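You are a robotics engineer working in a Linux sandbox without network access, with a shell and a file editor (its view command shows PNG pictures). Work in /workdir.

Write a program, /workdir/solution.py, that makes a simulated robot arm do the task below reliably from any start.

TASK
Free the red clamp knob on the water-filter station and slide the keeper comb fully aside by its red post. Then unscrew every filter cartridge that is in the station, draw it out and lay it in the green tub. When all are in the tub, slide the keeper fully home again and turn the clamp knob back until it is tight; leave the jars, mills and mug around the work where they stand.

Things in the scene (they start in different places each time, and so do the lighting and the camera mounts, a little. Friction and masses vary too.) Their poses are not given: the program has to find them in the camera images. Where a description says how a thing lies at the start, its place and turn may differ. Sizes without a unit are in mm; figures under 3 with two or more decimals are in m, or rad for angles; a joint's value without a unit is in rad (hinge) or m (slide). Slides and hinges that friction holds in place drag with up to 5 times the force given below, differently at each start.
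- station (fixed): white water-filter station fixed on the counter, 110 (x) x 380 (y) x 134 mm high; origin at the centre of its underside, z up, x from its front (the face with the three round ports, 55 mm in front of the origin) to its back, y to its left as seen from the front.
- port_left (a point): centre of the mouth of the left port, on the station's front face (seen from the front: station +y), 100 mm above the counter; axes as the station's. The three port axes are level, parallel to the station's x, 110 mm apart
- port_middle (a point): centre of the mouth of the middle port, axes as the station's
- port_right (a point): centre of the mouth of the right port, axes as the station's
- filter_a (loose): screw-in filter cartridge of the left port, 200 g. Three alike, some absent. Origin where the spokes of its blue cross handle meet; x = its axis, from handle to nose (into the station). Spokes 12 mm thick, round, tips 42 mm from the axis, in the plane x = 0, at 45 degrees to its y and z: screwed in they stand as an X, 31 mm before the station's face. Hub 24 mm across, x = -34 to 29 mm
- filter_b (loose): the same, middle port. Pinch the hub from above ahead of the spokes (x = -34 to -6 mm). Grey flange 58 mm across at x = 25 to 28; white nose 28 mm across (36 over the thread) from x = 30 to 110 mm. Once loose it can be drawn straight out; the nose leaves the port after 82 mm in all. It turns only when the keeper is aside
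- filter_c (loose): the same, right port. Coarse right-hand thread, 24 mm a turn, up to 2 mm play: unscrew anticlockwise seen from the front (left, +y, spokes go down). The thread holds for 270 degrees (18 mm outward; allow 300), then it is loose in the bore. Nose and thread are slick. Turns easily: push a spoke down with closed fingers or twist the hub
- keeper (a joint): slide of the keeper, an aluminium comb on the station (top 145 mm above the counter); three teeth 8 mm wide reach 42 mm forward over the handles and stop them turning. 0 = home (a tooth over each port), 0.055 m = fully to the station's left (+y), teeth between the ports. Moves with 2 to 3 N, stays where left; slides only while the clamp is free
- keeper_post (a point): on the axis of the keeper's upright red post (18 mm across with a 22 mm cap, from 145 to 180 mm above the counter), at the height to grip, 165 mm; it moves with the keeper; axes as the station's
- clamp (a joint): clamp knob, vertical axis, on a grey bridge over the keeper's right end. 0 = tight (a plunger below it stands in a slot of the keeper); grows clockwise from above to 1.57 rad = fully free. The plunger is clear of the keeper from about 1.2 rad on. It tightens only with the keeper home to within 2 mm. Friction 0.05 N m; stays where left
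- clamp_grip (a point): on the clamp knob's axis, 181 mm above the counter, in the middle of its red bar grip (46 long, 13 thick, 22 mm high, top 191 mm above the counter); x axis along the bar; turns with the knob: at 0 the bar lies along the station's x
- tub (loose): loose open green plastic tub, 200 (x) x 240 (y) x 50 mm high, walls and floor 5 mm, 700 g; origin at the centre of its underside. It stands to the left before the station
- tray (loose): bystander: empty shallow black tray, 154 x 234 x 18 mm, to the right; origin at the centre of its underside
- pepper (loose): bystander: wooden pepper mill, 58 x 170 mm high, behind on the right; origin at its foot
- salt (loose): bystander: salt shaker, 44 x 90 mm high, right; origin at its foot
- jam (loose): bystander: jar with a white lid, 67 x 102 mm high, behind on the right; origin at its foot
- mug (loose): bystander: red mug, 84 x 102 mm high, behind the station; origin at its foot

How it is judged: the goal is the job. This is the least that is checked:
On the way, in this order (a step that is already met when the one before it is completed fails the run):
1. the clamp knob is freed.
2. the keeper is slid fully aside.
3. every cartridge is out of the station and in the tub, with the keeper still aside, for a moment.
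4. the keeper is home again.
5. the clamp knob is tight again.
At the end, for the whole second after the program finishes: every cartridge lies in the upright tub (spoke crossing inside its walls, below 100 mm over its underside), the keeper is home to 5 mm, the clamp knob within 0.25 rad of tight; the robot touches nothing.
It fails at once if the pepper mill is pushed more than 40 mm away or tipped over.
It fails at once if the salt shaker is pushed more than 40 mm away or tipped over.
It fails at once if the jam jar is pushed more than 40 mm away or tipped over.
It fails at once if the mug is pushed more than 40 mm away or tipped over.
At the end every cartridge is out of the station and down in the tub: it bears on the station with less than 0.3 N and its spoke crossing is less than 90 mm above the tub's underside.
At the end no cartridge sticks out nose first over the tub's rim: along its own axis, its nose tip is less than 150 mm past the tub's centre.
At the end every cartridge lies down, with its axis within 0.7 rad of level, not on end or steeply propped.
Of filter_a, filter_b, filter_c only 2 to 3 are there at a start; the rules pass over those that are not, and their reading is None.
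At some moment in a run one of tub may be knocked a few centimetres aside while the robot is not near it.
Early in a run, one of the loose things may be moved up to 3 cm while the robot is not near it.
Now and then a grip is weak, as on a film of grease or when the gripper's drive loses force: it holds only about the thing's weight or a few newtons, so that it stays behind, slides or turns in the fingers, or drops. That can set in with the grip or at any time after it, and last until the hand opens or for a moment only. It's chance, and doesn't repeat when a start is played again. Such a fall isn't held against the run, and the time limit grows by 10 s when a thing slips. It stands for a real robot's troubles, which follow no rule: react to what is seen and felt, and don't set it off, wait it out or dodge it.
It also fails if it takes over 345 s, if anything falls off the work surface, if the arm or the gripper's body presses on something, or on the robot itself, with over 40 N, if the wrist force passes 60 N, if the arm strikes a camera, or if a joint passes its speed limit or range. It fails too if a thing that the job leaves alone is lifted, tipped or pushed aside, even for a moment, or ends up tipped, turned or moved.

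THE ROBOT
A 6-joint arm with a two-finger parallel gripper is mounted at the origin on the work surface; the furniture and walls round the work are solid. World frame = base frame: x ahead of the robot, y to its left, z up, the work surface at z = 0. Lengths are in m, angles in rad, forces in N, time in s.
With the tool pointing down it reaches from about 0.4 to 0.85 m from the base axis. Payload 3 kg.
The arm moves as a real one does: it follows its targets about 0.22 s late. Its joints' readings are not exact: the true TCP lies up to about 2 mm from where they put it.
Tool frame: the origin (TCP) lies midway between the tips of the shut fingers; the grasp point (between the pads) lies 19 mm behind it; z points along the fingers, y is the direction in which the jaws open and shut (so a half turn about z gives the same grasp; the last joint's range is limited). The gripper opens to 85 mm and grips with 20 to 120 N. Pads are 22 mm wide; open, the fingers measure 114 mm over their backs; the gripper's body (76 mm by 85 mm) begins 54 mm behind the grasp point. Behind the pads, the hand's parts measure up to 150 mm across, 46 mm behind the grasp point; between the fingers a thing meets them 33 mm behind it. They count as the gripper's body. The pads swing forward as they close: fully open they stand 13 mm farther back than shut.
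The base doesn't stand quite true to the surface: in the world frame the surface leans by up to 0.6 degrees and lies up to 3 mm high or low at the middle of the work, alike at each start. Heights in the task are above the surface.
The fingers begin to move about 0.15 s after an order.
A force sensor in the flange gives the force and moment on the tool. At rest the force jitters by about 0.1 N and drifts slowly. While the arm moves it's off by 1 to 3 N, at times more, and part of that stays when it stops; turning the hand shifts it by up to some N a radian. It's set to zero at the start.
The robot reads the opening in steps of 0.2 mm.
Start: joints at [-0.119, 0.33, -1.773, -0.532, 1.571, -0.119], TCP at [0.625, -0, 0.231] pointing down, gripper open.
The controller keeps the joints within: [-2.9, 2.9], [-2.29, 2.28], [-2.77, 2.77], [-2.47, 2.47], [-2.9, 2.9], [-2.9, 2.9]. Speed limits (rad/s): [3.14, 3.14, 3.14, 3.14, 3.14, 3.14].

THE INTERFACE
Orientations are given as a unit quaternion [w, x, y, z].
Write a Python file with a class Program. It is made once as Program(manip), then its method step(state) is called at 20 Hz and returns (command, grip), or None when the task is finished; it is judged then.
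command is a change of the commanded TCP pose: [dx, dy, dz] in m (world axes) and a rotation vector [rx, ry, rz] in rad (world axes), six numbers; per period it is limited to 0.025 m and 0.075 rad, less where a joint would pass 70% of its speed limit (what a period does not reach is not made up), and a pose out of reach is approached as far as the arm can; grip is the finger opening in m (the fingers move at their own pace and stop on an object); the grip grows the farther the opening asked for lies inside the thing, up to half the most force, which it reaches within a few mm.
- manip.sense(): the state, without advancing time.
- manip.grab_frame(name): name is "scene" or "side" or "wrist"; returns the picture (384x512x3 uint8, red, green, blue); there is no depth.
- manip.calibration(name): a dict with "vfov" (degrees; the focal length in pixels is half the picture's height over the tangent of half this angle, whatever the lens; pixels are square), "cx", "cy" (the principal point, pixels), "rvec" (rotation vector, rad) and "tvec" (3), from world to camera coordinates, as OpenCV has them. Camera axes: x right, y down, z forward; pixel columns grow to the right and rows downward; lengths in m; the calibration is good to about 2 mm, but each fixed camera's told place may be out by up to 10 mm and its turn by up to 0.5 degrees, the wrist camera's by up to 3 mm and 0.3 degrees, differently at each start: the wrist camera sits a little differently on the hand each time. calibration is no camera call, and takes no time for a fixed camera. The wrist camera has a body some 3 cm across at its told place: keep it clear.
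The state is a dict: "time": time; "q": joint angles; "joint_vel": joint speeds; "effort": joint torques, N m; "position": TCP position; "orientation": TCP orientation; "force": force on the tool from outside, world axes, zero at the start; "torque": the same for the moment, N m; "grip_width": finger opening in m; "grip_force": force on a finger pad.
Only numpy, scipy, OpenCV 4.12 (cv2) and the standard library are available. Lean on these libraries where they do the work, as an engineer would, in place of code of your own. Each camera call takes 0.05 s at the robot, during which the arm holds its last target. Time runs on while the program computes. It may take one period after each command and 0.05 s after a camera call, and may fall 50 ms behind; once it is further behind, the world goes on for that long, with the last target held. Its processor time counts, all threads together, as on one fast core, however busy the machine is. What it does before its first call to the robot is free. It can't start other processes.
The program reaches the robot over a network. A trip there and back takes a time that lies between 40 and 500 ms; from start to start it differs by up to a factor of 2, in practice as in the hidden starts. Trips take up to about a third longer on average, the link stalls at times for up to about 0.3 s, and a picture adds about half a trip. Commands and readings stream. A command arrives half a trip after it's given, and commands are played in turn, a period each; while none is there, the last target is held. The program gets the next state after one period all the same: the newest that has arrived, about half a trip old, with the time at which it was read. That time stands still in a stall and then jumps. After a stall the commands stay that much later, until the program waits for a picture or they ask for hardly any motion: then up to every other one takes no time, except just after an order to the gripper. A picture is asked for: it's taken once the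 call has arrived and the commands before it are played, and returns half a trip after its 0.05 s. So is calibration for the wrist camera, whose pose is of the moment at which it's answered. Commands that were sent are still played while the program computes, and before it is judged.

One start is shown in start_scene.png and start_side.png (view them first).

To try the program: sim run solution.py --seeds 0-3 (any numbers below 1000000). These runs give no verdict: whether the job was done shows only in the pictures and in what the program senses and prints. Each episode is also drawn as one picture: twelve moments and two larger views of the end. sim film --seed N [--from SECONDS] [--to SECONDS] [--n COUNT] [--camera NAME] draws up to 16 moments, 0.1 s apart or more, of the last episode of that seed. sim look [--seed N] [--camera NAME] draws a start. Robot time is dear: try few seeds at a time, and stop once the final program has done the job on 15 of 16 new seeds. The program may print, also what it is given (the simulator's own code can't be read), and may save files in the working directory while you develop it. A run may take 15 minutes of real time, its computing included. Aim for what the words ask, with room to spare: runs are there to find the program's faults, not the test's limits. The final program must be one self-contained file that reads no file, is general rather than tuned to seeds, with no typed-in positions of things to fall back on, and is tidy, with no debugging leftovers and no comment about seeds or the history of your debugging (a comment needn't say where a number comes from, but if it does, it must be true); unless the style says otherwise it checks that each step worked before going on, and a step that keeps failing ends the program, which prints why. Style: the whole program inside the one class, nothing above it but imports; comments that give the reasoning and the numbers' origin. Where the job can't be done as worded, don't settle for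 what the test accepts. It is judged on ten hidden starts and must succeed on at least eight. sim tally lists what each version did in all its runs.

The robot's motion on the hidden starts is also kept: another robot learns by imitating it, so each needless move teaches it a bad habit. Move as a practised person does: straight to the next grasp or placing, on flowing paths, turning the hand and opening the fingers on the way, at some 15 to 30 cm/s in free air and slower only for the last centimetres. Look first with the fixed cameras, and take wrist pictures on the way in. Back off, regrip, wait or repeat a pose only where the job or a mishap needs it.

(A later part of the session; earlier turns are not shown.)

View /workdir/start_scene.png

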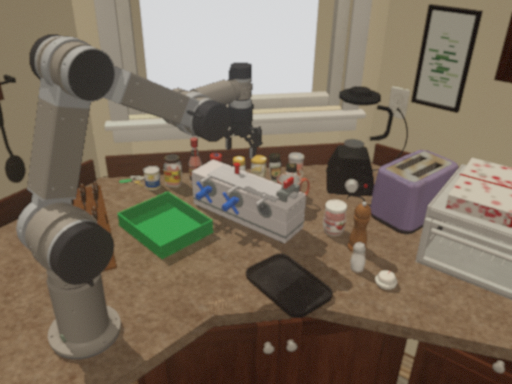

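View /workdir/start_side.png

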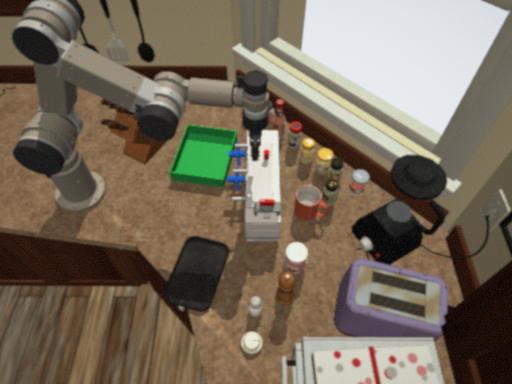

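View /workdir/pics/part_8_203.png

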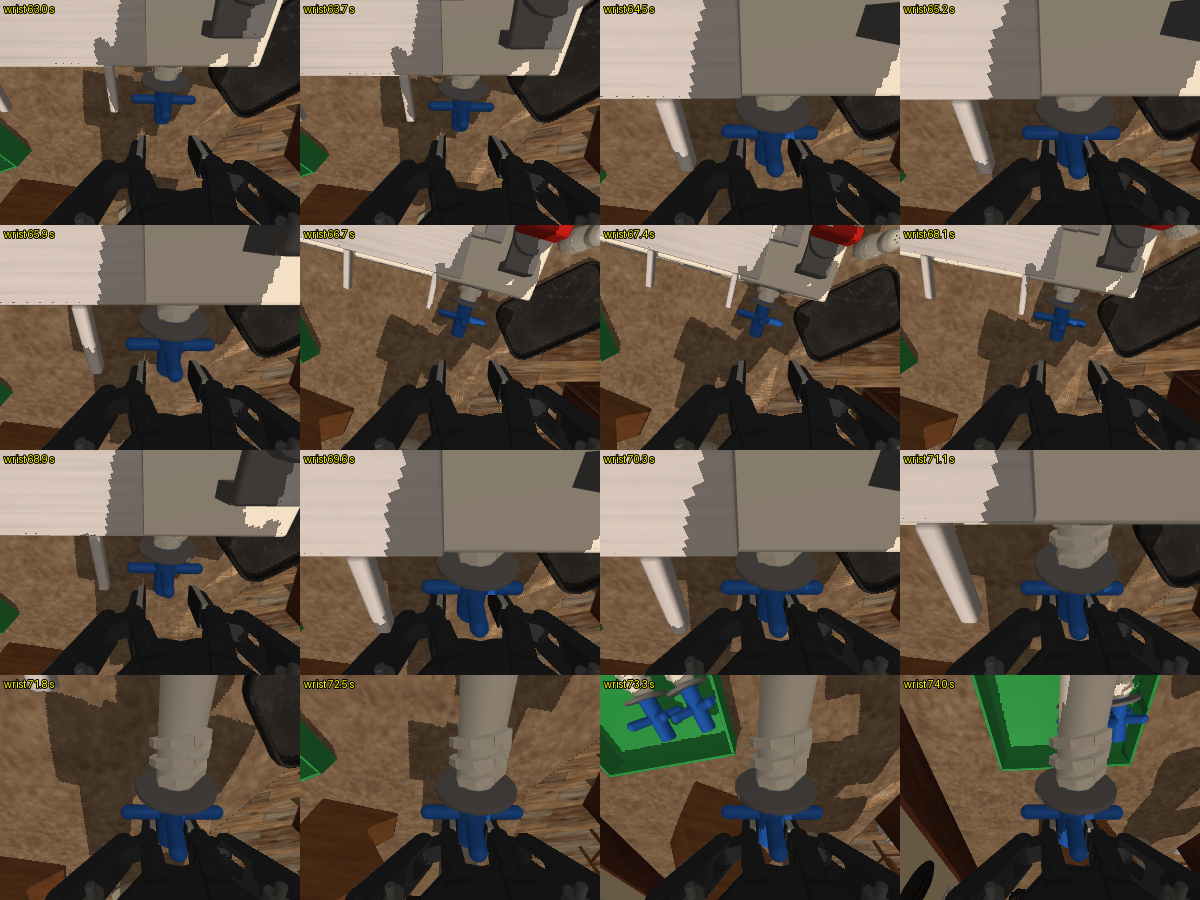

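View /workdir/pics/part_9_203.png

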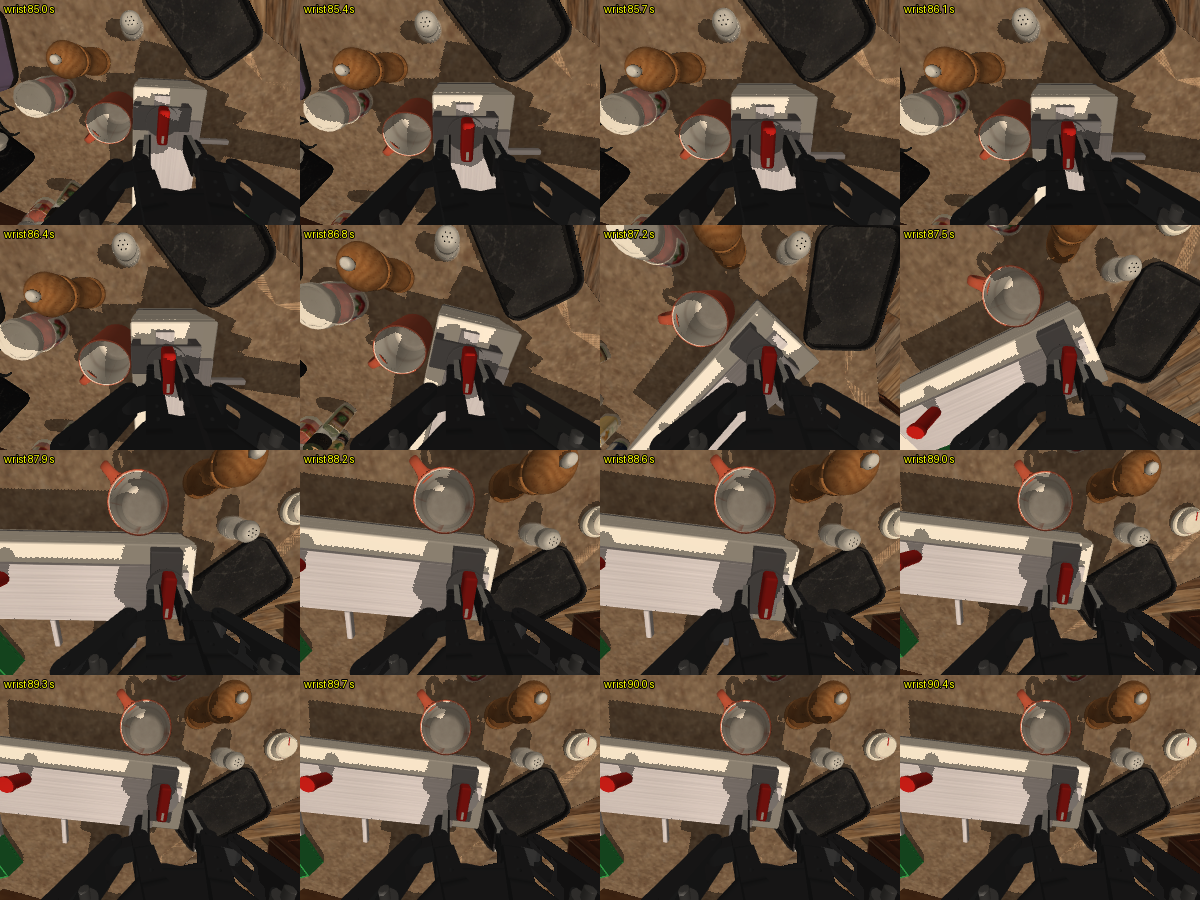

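```bash
cd /workdir && sim run solution.py --seeds 204-207
```

```text
seed 204: ran (79.26 s, 1.92 s of it while the program computed)
  peaks (forces smoothed over 0.04 s; joint_speed as a share of its limit): {'wrist_N': 20.08, 'joint_speed': 0.42}
  printed:
    Done: 3 cartridges removed, 3 seen lying in the tub; keeper locked.
seed 205: ran (62.79 s, 1.46 s of it while the program computed)
  peaks (forces smoothed over 0.04 s; joint_speed as a share of its limit): {'wrist_N': 22.3, 'joint_speed': 0.42}
  printed:
    Done: 2 cartridges removed, 2 seen lying in the tub; keeper locked.
seed 206: ran (80.03 s, 2.12 s of it while the program computed)
  peaks (forces smoothed over 0.04 s; joint_speed as a share of its limit): {'wrist_N': 27.89, 'joint_speed': 0.44}
  printed:
    Done: 3 cartridges removed, 3 seen lying in the tub; keeper locked.
seed 207: ran (59.06 s, 1.32 s of it while the program computed)
  peaks (forces smoothed over 0.04 s; joint_speed as a share of its limit): {'wrist_N': 24.06, 'joint_speed': 0.42}
  printed:
    Done: 2 cartridges removed, 2 seen lying in the tub; keeper locked.
seed 204 drawn, picture: /workdir/pics/film_52_204.png
seed 205 drawn, picture: /workdir/pics/film_52_205.png
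seed 206 drawn, picture: /workdir/pics/film_52_206.png
seed 207 drawn, picture: /workdir/pics/film_52_207.png
4 run
```

View /workdir/pics/film_52_204.png

View /workdir/pics/film_52_205.png

View /workdir/pics/film_52_206.png

View /workdir/pics/film_52_207.png

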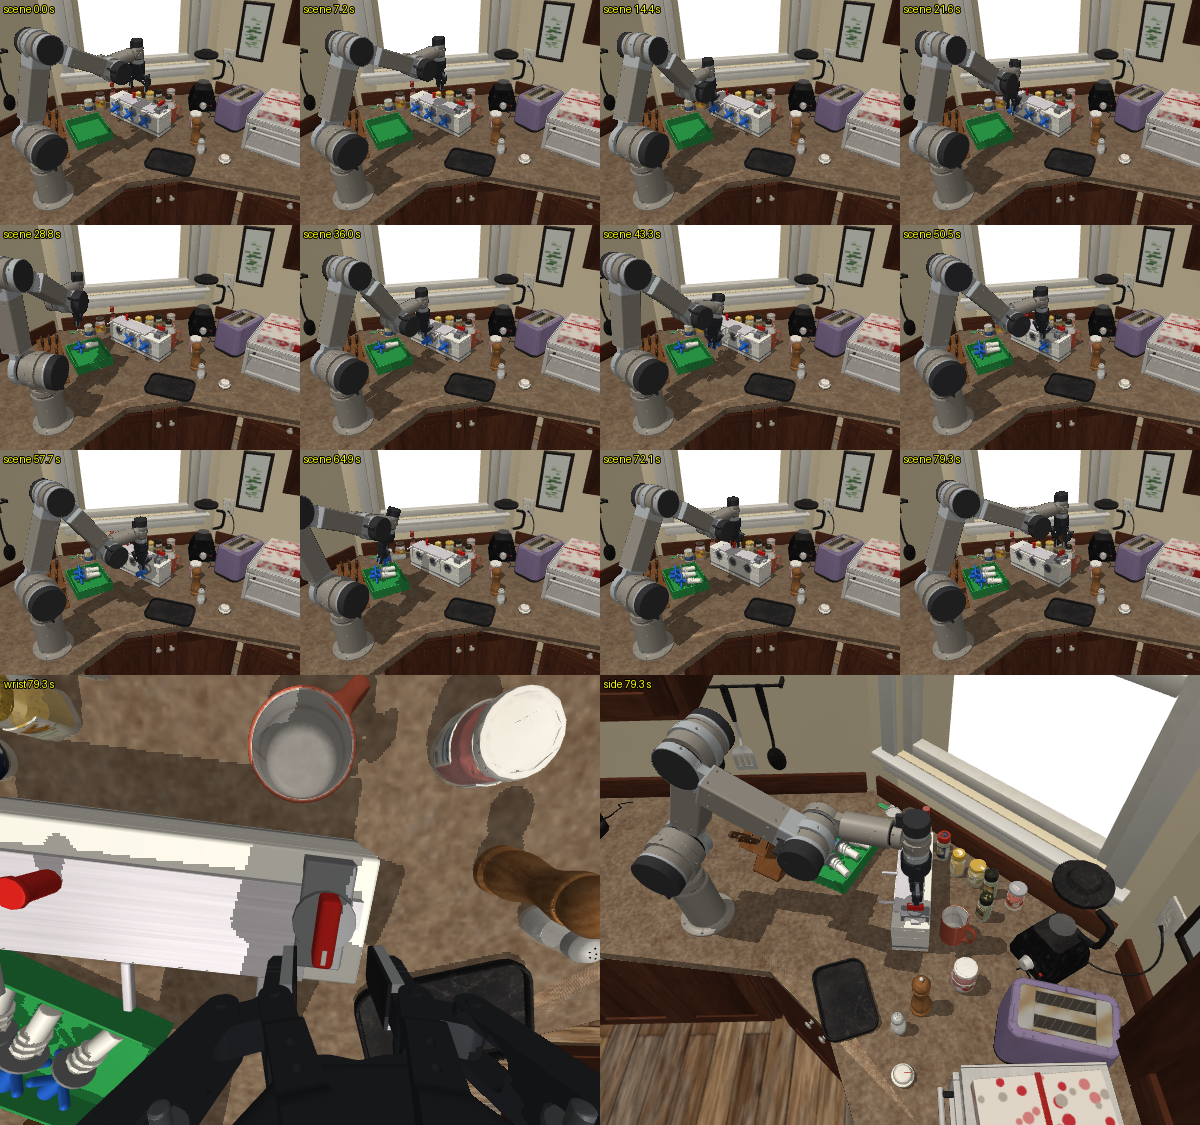

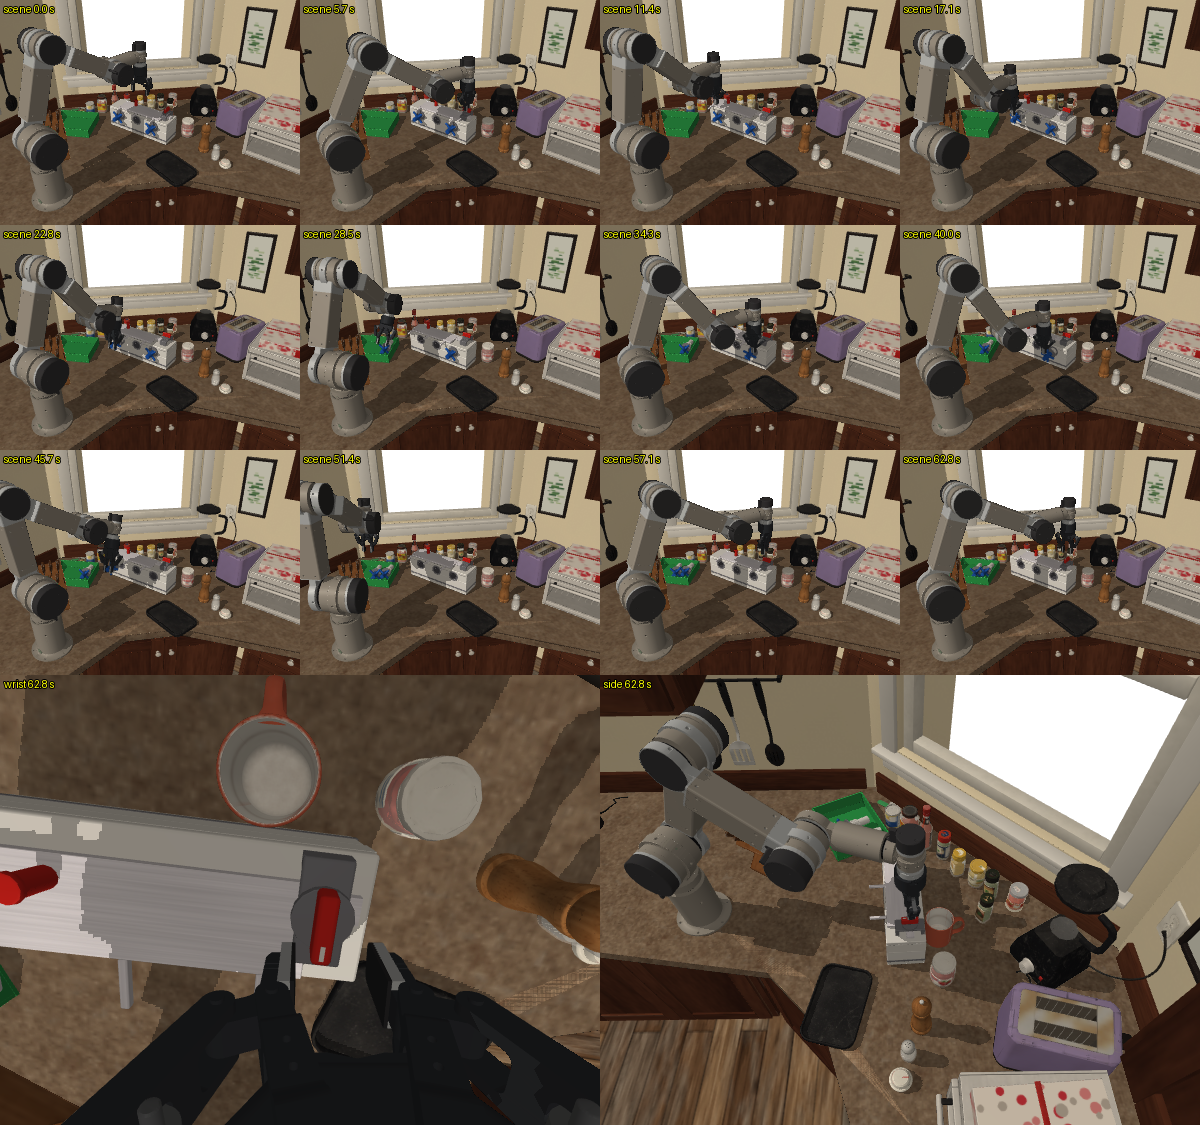

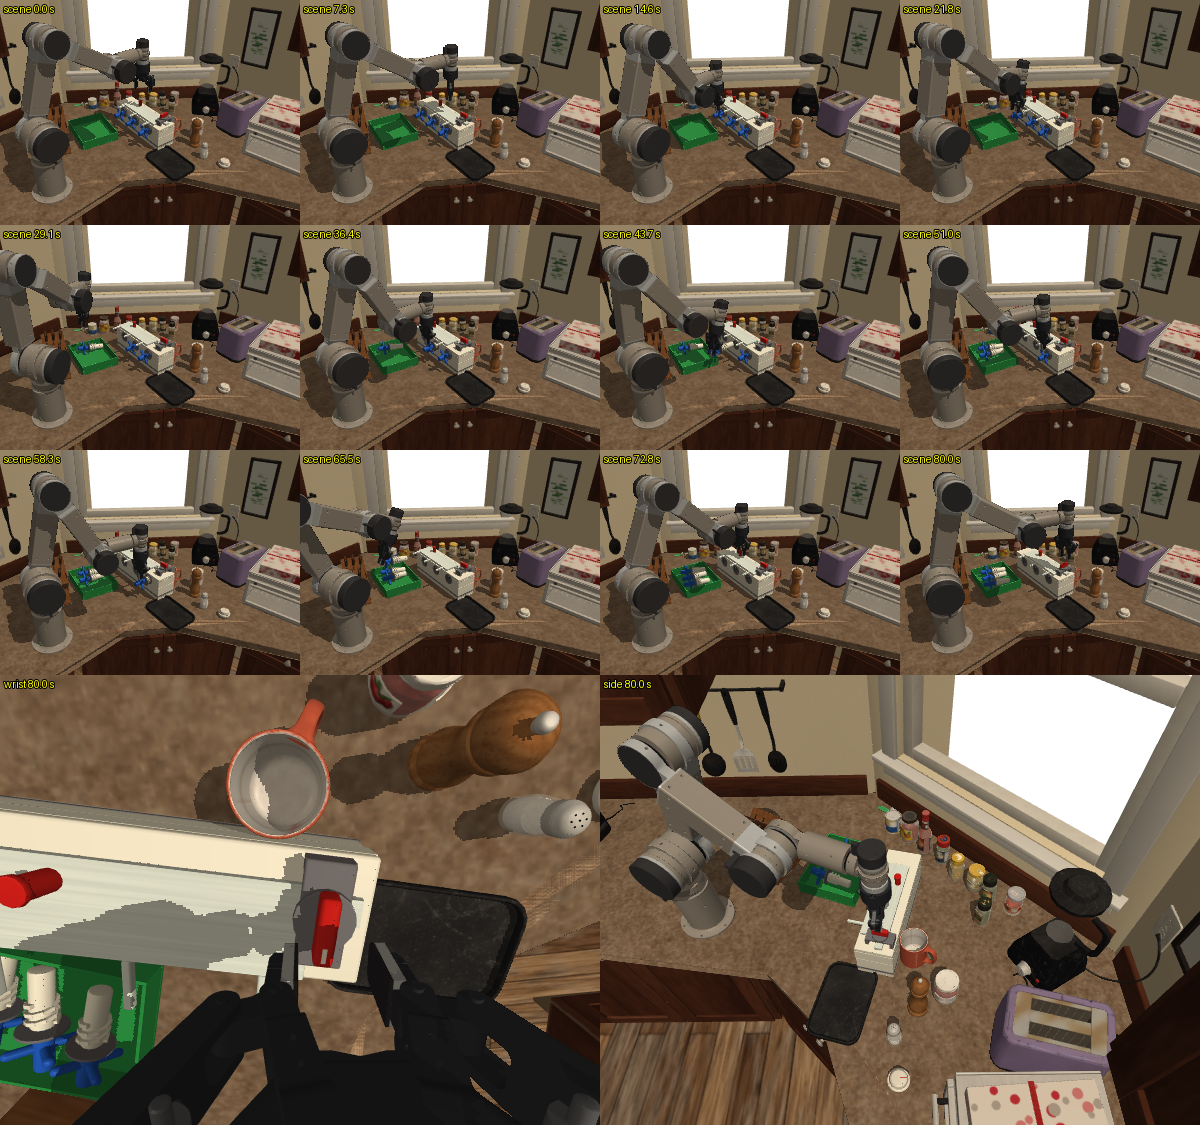

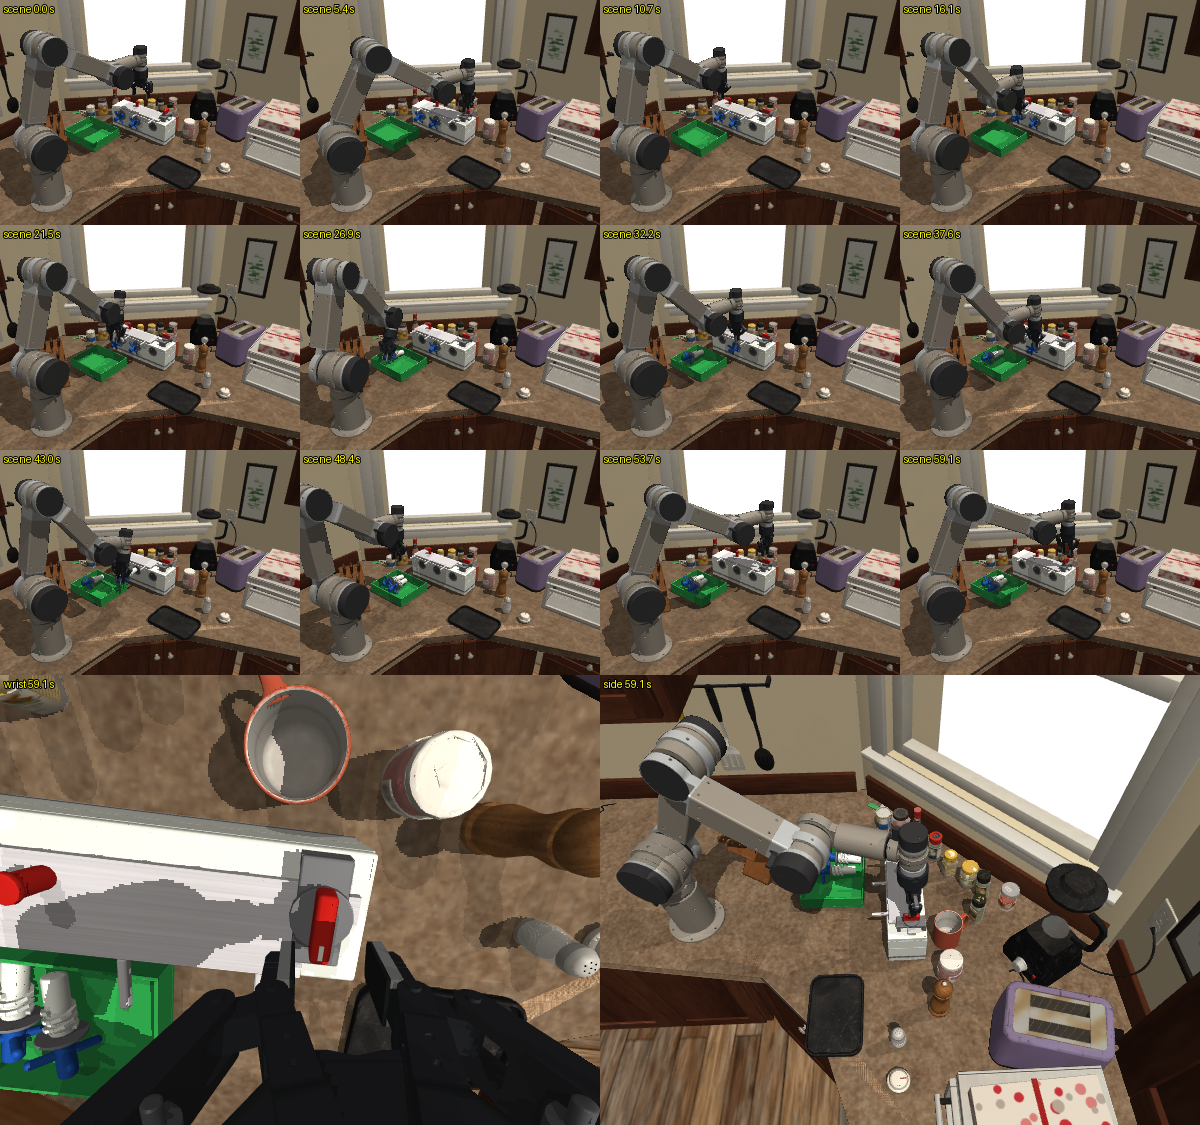

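```bash
cd /workdir && sim run solution.py --seeds 208-211
```

```text
seed 208: ran (61.75 s, 1.23 s of it while the program computed)
  peaks (forces smoothed over 0.04 s; joint_speed as a share of its limit): {'wrist_N': 18.28, 'joint_speed': 0.43}
  printed:
    Done: 2 cartridges removed, 2 seen lying in the tub; keeper locked.
seed 209: ran (84.25 s, 2.08 s of it while the program computed)
  peaks (forces smoothed over 0.04 s; joint_speed as a share of its limit): {'wrist_N': 27.52, 'joint_speed': 0.42}
  printed:
    The left cartridge is not seen lying in the tub; looking for it.
    Done: 3 cartridges removed, 3 seen lying in the tub; keeper locked.
seed 210: ran (67.05 s, 1.35 s of it while the program computed)
  peaks (forces smoothed over 0.04 s; joint_speed as a share of its limit): {'wrist_N': 18.43, 'joint_speed': 0.42}
  printed:
    The left cartridge is not seen lying in the tub; looking for it.
    Done: 2 cartridges removed, 2 seen lying in the tub; keeper locked.
seed 211: ran (82.76 s, 1.93 s of it while the program computed)
  peaks (forces smoothed over 0.04 s; joint_speed as a share of its limit): {'wrist_N': 20.32, 'joint_speed': 0.48}
  printed:
    Done: 3 cartridges removed, 3 seen lying in the tub; keeper locked.
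seed 208 drawn, picture: /workdir/pics/film_56_208.png
seed 209 drawn, picture: /workdir/pics/film_56_209.png
seed 210 drawn, picture: /workdir/pics/film_56_210.png
seed 211 drawn, picture: /workdir/pics/film_56_211.png
4 run
```

View /workdir/pics/film_56_208.png

View /workdir/pics/film_56_209.png

View /workdir/pics/film_56_210.png

View /workdir/pics/film_56_211.png

```bash
cd /workdir && sim film --seed 209 --from 21 --to 33 --n 16 --camera wrist; sim film --seed 210 --from 21 --to 33 --n 16 --camera wrist
```

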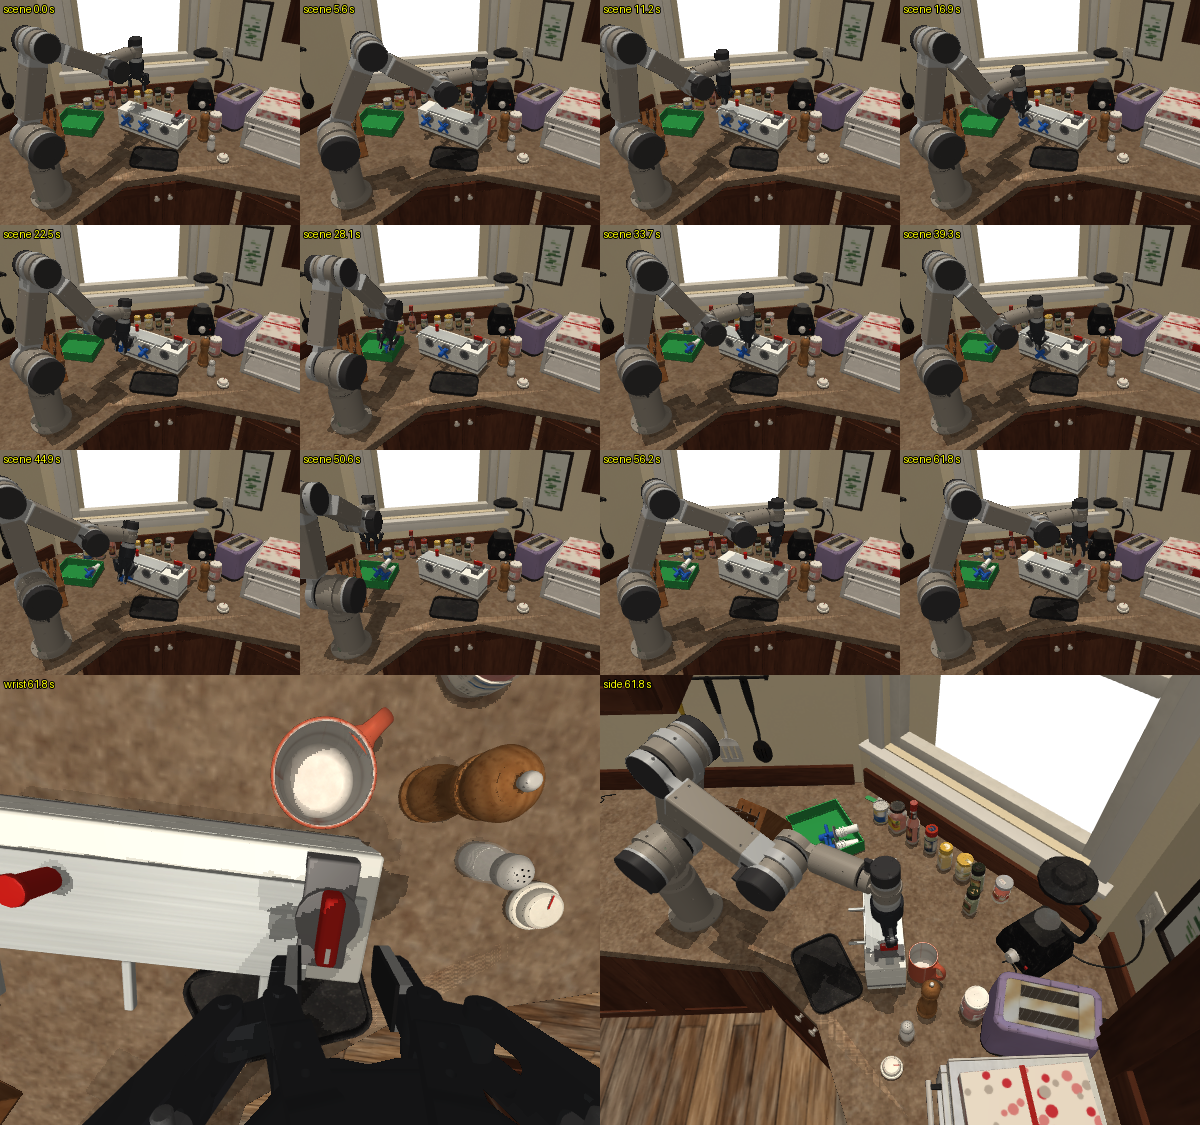

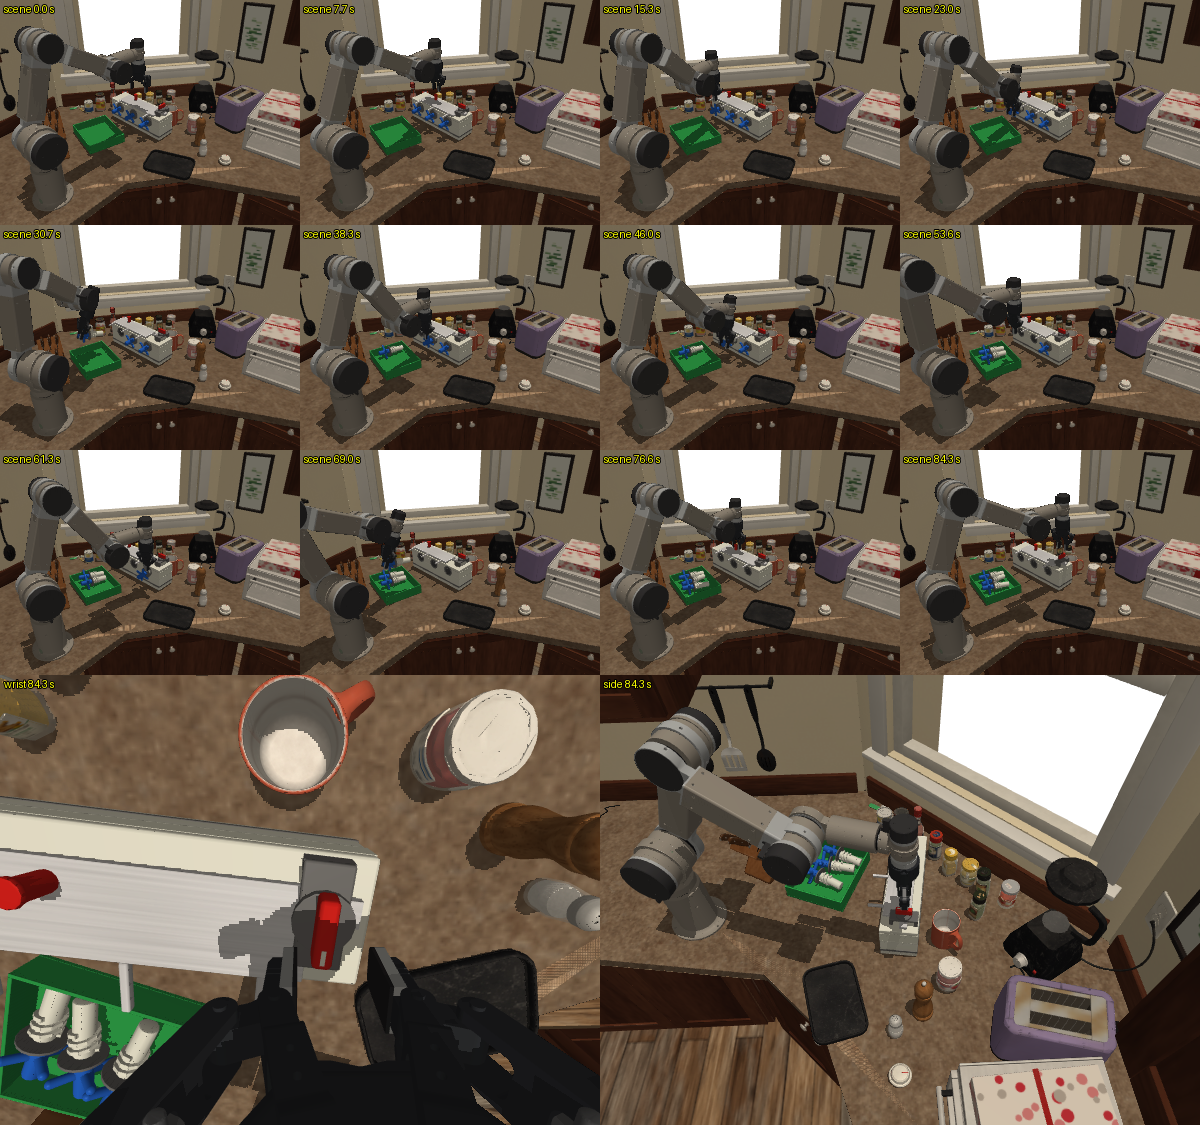

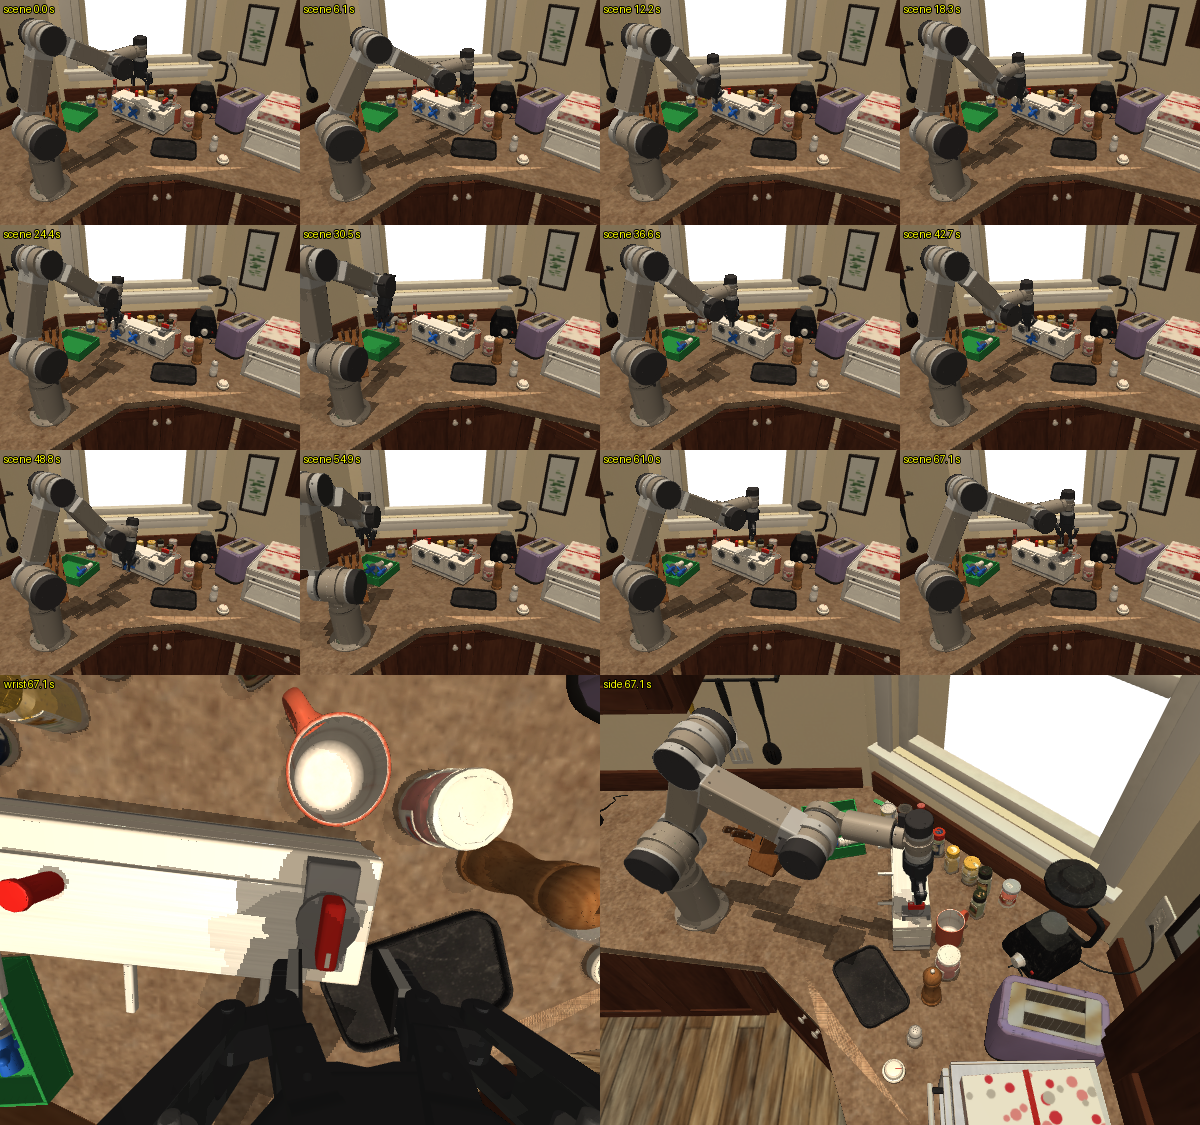

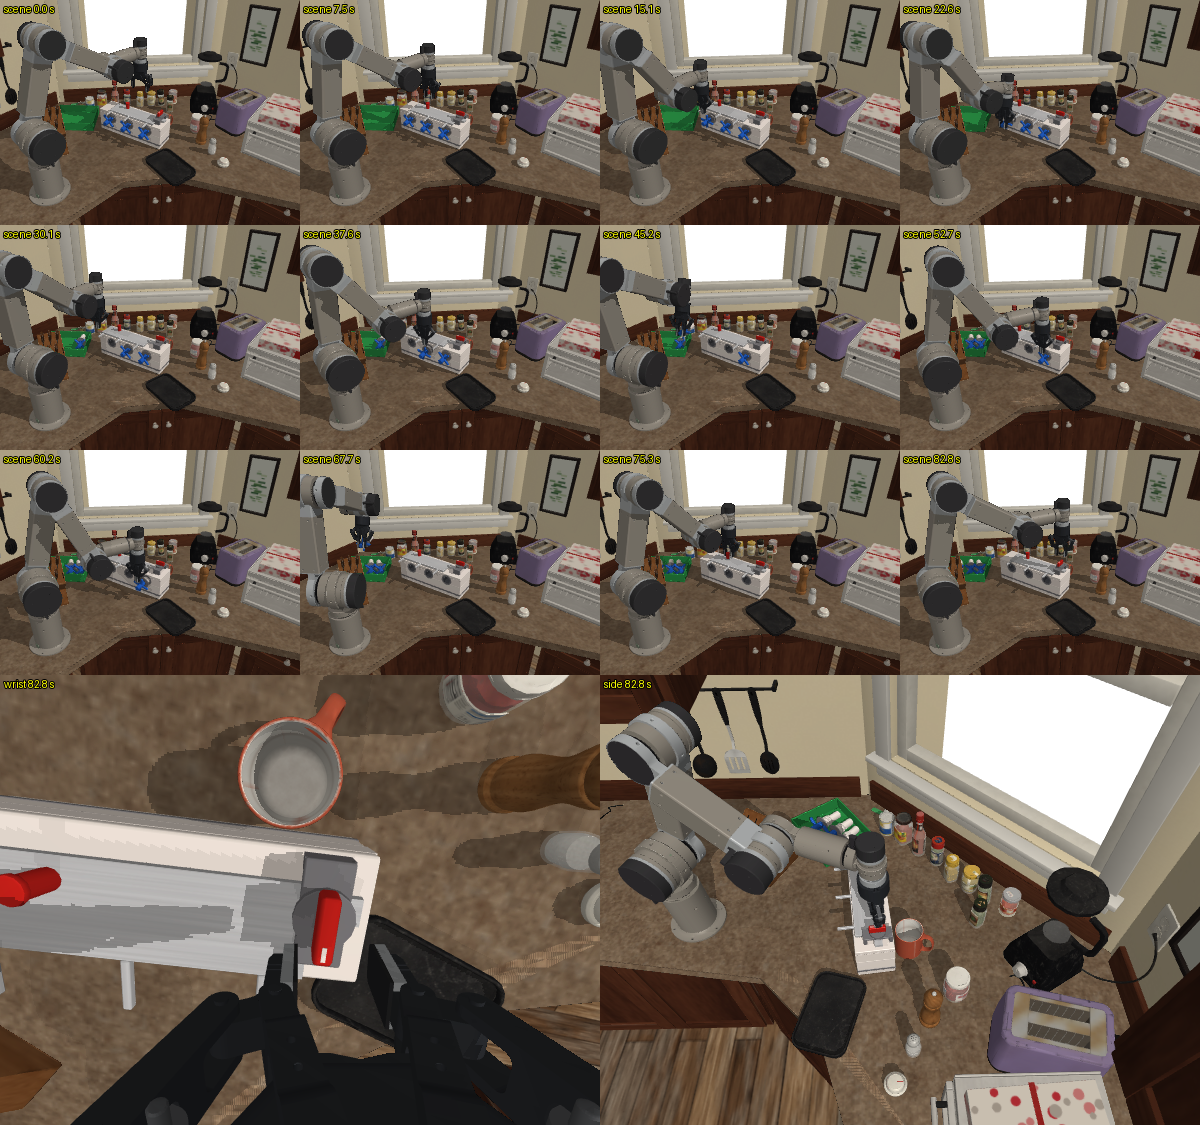

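```text
picture: /workdir/pics/part_10_209.png
picture: /workdir/pics/part_11_210.png
```

View /workdir/pics/part_10_209.png

View /workdir/pics/part_11_210.png

```bash
cd /workdir && cat harness.py rd.py; ls -lt d | head -30
```

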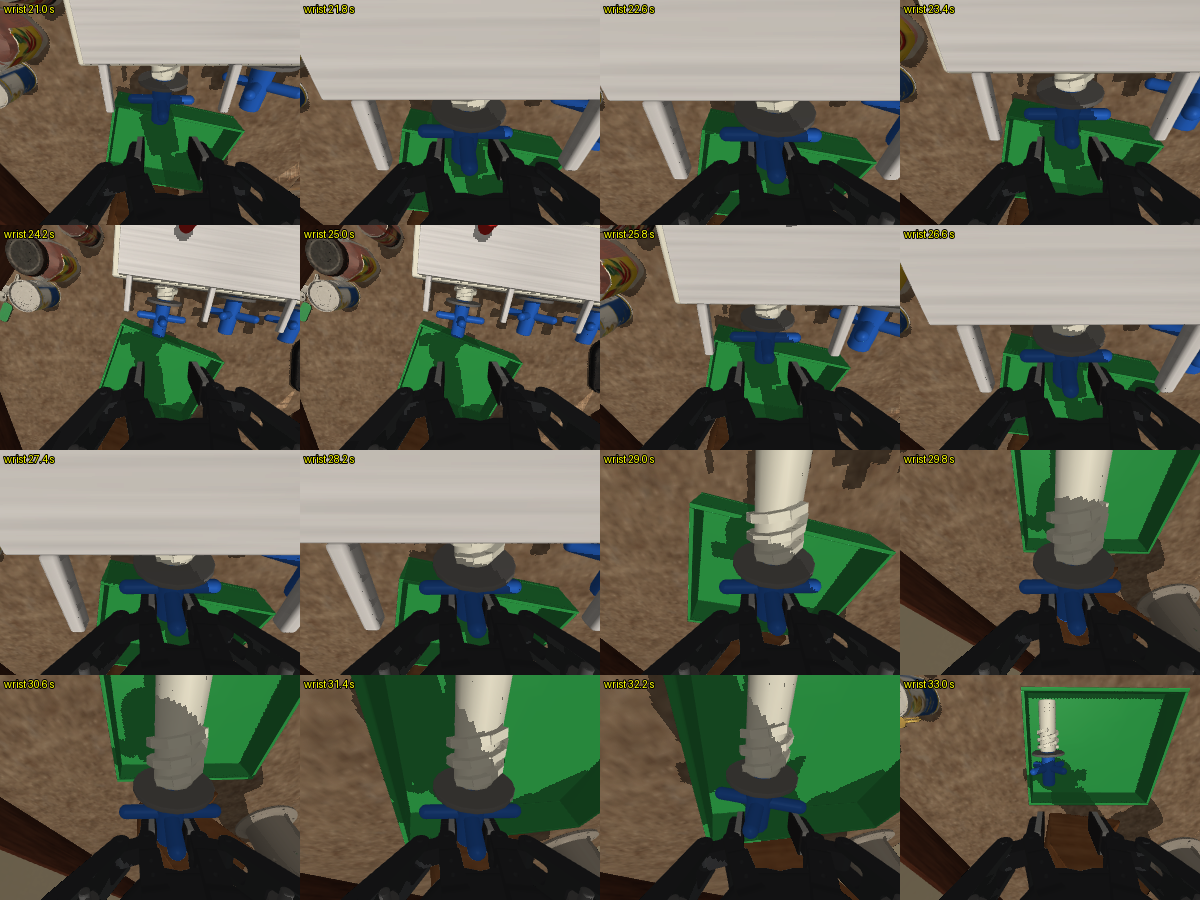

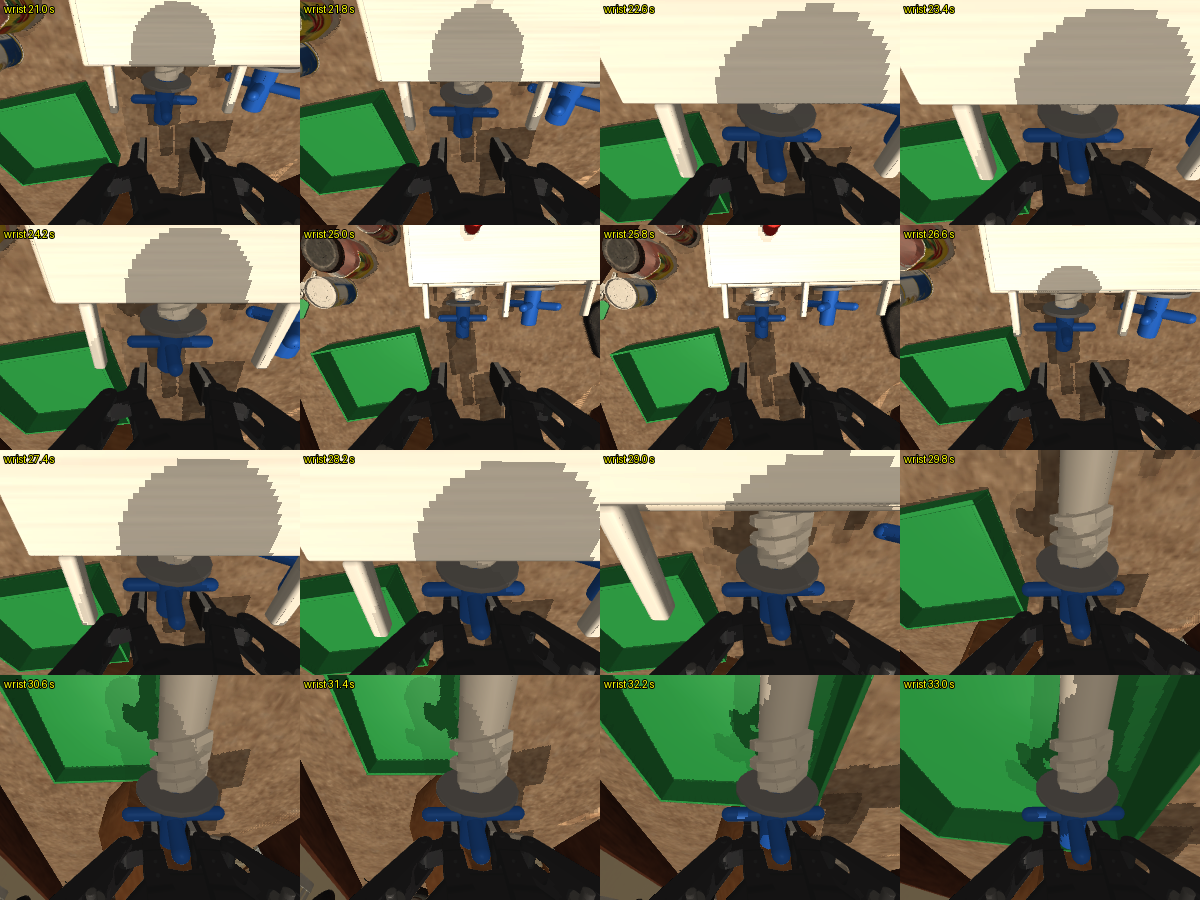

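```text

import pickle as _pk, time as _tm
_Base=Program
class _M:
    def __init__(s,m,o): s.m=m;s.o=o
    def sense(s): return s.m.sense()
    def calibration(s,n): return s.m.calibration(n)
    def grab_frame(s,n):
        im=s.m.grab_frame(n); s.o._q.append(('pic',n,im,s.m.sense(),s.m.calibration(n) if n!='wrist' else None)); return im
def _f(p): return None if p is None else np.r_[p[:3]*1000,np.degrees(p[3:])].round().astype(int).tolist()
class Program(_Base):
    def __init__(s,m):
        s._q=[]; s._f=None; super().__init__(_M(m,s))
    def _where(s):
        g=s.script;L=[]
        while g is not None and getattr(g,'gi_frame',None) is not None:
            L.append(g.gi_frame.f_code.co_name); g=g.gi_yieldfrom
        return '/'.join(x for x in L[1:] if x not in('tick','remove_cartridge'))
    def loosen(s,port):
        p=yield from super().loosen(port); print('%.1f'%s.state['time'],port,'out',(s.local(s.station,p[:3])*1000+(86,-1000*s.PORTS[port],-100)).round(1),'spin %.0f'%np.degrees(p[5])); return p
    def seen_in_hand(s,v,h):
        r=super().seen_in_hand(v,h); print('   held',_f(h),_f(r),'SAME' if r is h else '','tub',_f(s.tub)); return r
    def take_stock(s,v):
        r=super().take_stock(v); print('   stock %.1f'%s.state['time'],[_f(x) for x in s.laid],'strays',[_f(s.relative(s.tub,x)) for x in r]); return r
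    def choose_grasp(s,p):
        r=super().choose_grasp(p); print('   grasp',_f(p),_f(r)); return r
    def step(s,st):
        r=super().step(st)
        if s._f is None and not hasattr(s,'tub'): return r
        if s._f is None:
            name='/workdir/d/r_%d_%d.pkl'%(round(s.station[0]*1000),round(s.station[1]*1000)); print(name,_f(s.station),_f(s.tub),s.waiting); s._f=open(name,'wb')
            v={k:getattr(s,k,None) for k in('station','mount','tub','shift')}; v['lens']=tuple(s.lens); _pk.dump(v,s._f)
        s._q.append(('st',st,s.sent.copy(),s.grip,s._where()))
        for x in s._q: _pk.dump(x,s._f)
        s._q.clear(); s._f.flush()
        return r
from ld import *
import os,sys
from solution import Program
def load(f=None):
    f=f or max(glob.glob('/workdir/d/r_*.pkl'),key=os.path.getmtime); h=open(f,'rb'); v=pickle.load(h); S=[];P=[]
    try:
        while 1:
            x=pickle.load(h); (S if x[0]=='st' else P).append(x[1:])
    except (EOFError,pickle.UnpicklingError): pass
    for i,x in enumerate(P):
        prev=[s[0] for s in S if s[0]['time']<x[2]['time']-1e-6]
        if prev:
            a=prev[-1];b=dict(x[2]);w=.075/max(b['time']-a['time'],.15); b['position']=b['position']*(1-w)+w*a['position']; b['orientation']=b['orientation']*(1-w)+w*a['orientation']*np.sign(a['orientation']@b['orientation']); P[i]=(x[0],x[1],b,x[3])
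    p=Program(None); p.__dict__.update(v); p.lens=p.View(*v['lens']); return p,S,P
def view(p,pic):
    n,im,st,c=pic
    if n=='wrist': return p.mounted(im,p.mount,Ro.from_quat(st['orientation'],scalar_first=True).as_matrix(),st['position'])
    R,t,f,cc=cam(c); return p.View(im,R,t,f,cc+p.shift[n])
def dump(p,S,a=0,b=999,k=1):
    Rs=p.turn(p.station); Ri=Rs.inv()
    for st,sent,g,w in S[::k]:
        if a<=st['time']<=b: print('%6.2f'%st['time'],'p',(Ri.apply(st['position']-p.station[:3])*1000).round(1),'c',(Ri.apply(sent[:3]-p.station[:3])*1000).round(1),'F',Ri.apply(st['force']).round(1),'T',Ri.apply(st['torque']).round(2),'w %.1f/%.0f gf %.0f'%(st['grip_width']*1000,g*1000,st['grip_force']),w)
if __name__=='__main__':
    p,S,P=load(sys.argv[4] if len(sys.argv)>4 else None); dump(p,S,*[float(x) for x in sys.argv[1:3]],int(sys.argv[3]))
def f6(p): return None if p is None else np.r_[p[:3]*1000,np.degrees(p[3:])].round(1).tolist()
def drawc(p,v,poses,tub=None):
    im=v.image.copy()
    for pose in poses:
        if pose is None: continue
        for part in p.handle_parts+[p.cartridge_balls[-48:-32,:3],p.cartridge_balls[-32:-16,:3]]:
            h=cv2.convexHull(p.project(v,p.place(pose,part)).astype(np.float32)); cv2.polylines(im,[(h*16).astype(np.int32)],1,(255,255,0),1,cv2.LINE_AA,4)
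    if tub is not None:
        h=cv2.convexHull(p.project(v,p.place(tub,p.tub_box)).astype(np.float32)); cv2.polylines(im,[(h*16).astype(np.int32)],1,(255,0,255),1,cv2.LINE_AA,4)
    return im
total 161456
-rw-r--r-- 1 agent agent  7578161 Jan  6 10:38 r_591_31.pkl
-rw-r--r-- 1 agent agent  8880671 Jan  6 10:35 r_653_-6.pkl
-rw-r--r-- 1 agent agent  3959549 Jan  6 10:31 keep5.pkl
-rw-r--r-- 1 agent agent 12058986 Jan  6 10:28 keep4.pkl
-rw-r--r-- 1 agent agent  8804660 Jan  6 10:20 r_675_31.pkl
-rw-r--r-- 1 agent agent 11887071 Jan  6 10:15 keep3.pkl
-rw-r--r-- 1 agent agent 11887071 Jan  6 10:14 r_631_10.pkl
-rw-r--r-- 1 agent agent  8986703 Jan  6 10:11 r_531_-40.pkl
-rw-r--r-- 1 agent agent  1770888 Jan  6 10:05 s_52350366.pkl
-rw-r--r-- 1 agent agent  1770888 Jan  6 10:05 s_60933714.pkl
-rw-r--r-- 1 agent agent  1770888 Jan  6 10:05 s_60609619.pkl
-rw-r--r-- 1 agent agent  1770888 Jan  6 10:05 s_55336694.pkl
-rw-r--r-- 1 agent agent  1770888 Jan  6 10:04 s_58104605.pkl
-rw-r--r-- 1 agent agent  1770888 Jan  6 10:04 s_58293136.pkl
-rw-r--r-- 1 agent agent  1770888 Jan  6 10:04 s_62257083.pkl
-rw-r--r-- 1 agent agent  1770888 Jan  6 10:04 s_55494747.pkl
-rw-r--r-- 1 agent agent  1770888 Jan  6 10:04 s_57489746.pkl
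-rw-r--r-- 1 agent agent  6820480 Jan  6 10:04 r_621_-71.pkl
-rw-r--r-- 1 agent agent  6844039 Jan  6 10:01 r_678_12.pkl
-rw-r--r-- 1 agent agent  7082731 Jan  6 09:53 k4.pkl
-rw-r--r-- 1 agent agent 12437801 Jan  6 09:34 keep2.pkl
-rw-r--r-- 1 agent agent  4601690 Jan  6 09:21 keep1.pkl
-rw-r--r-- 1 agent agent  4601690 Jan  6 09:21 r_658_-2.pkl
-rw-r--r-- 1 agent agent  2517623 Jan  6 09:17 r_599_5.pkl
-rw-r--r-- 1 agent agent  5405961 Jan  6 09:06 k3.pkl
-rw-r--r-- 1 agent agent      244 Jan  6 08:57 x.pk
-rw-r--r-- 1 agent agent 10779509 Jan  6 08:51 k.pkl
-rw-r--r-- 1 agent agent  1770888 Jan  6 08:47 p7_477.pkl
-rw-r--r-- 1 agent agent  1770888 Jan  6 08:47 p6_195.pkl
```

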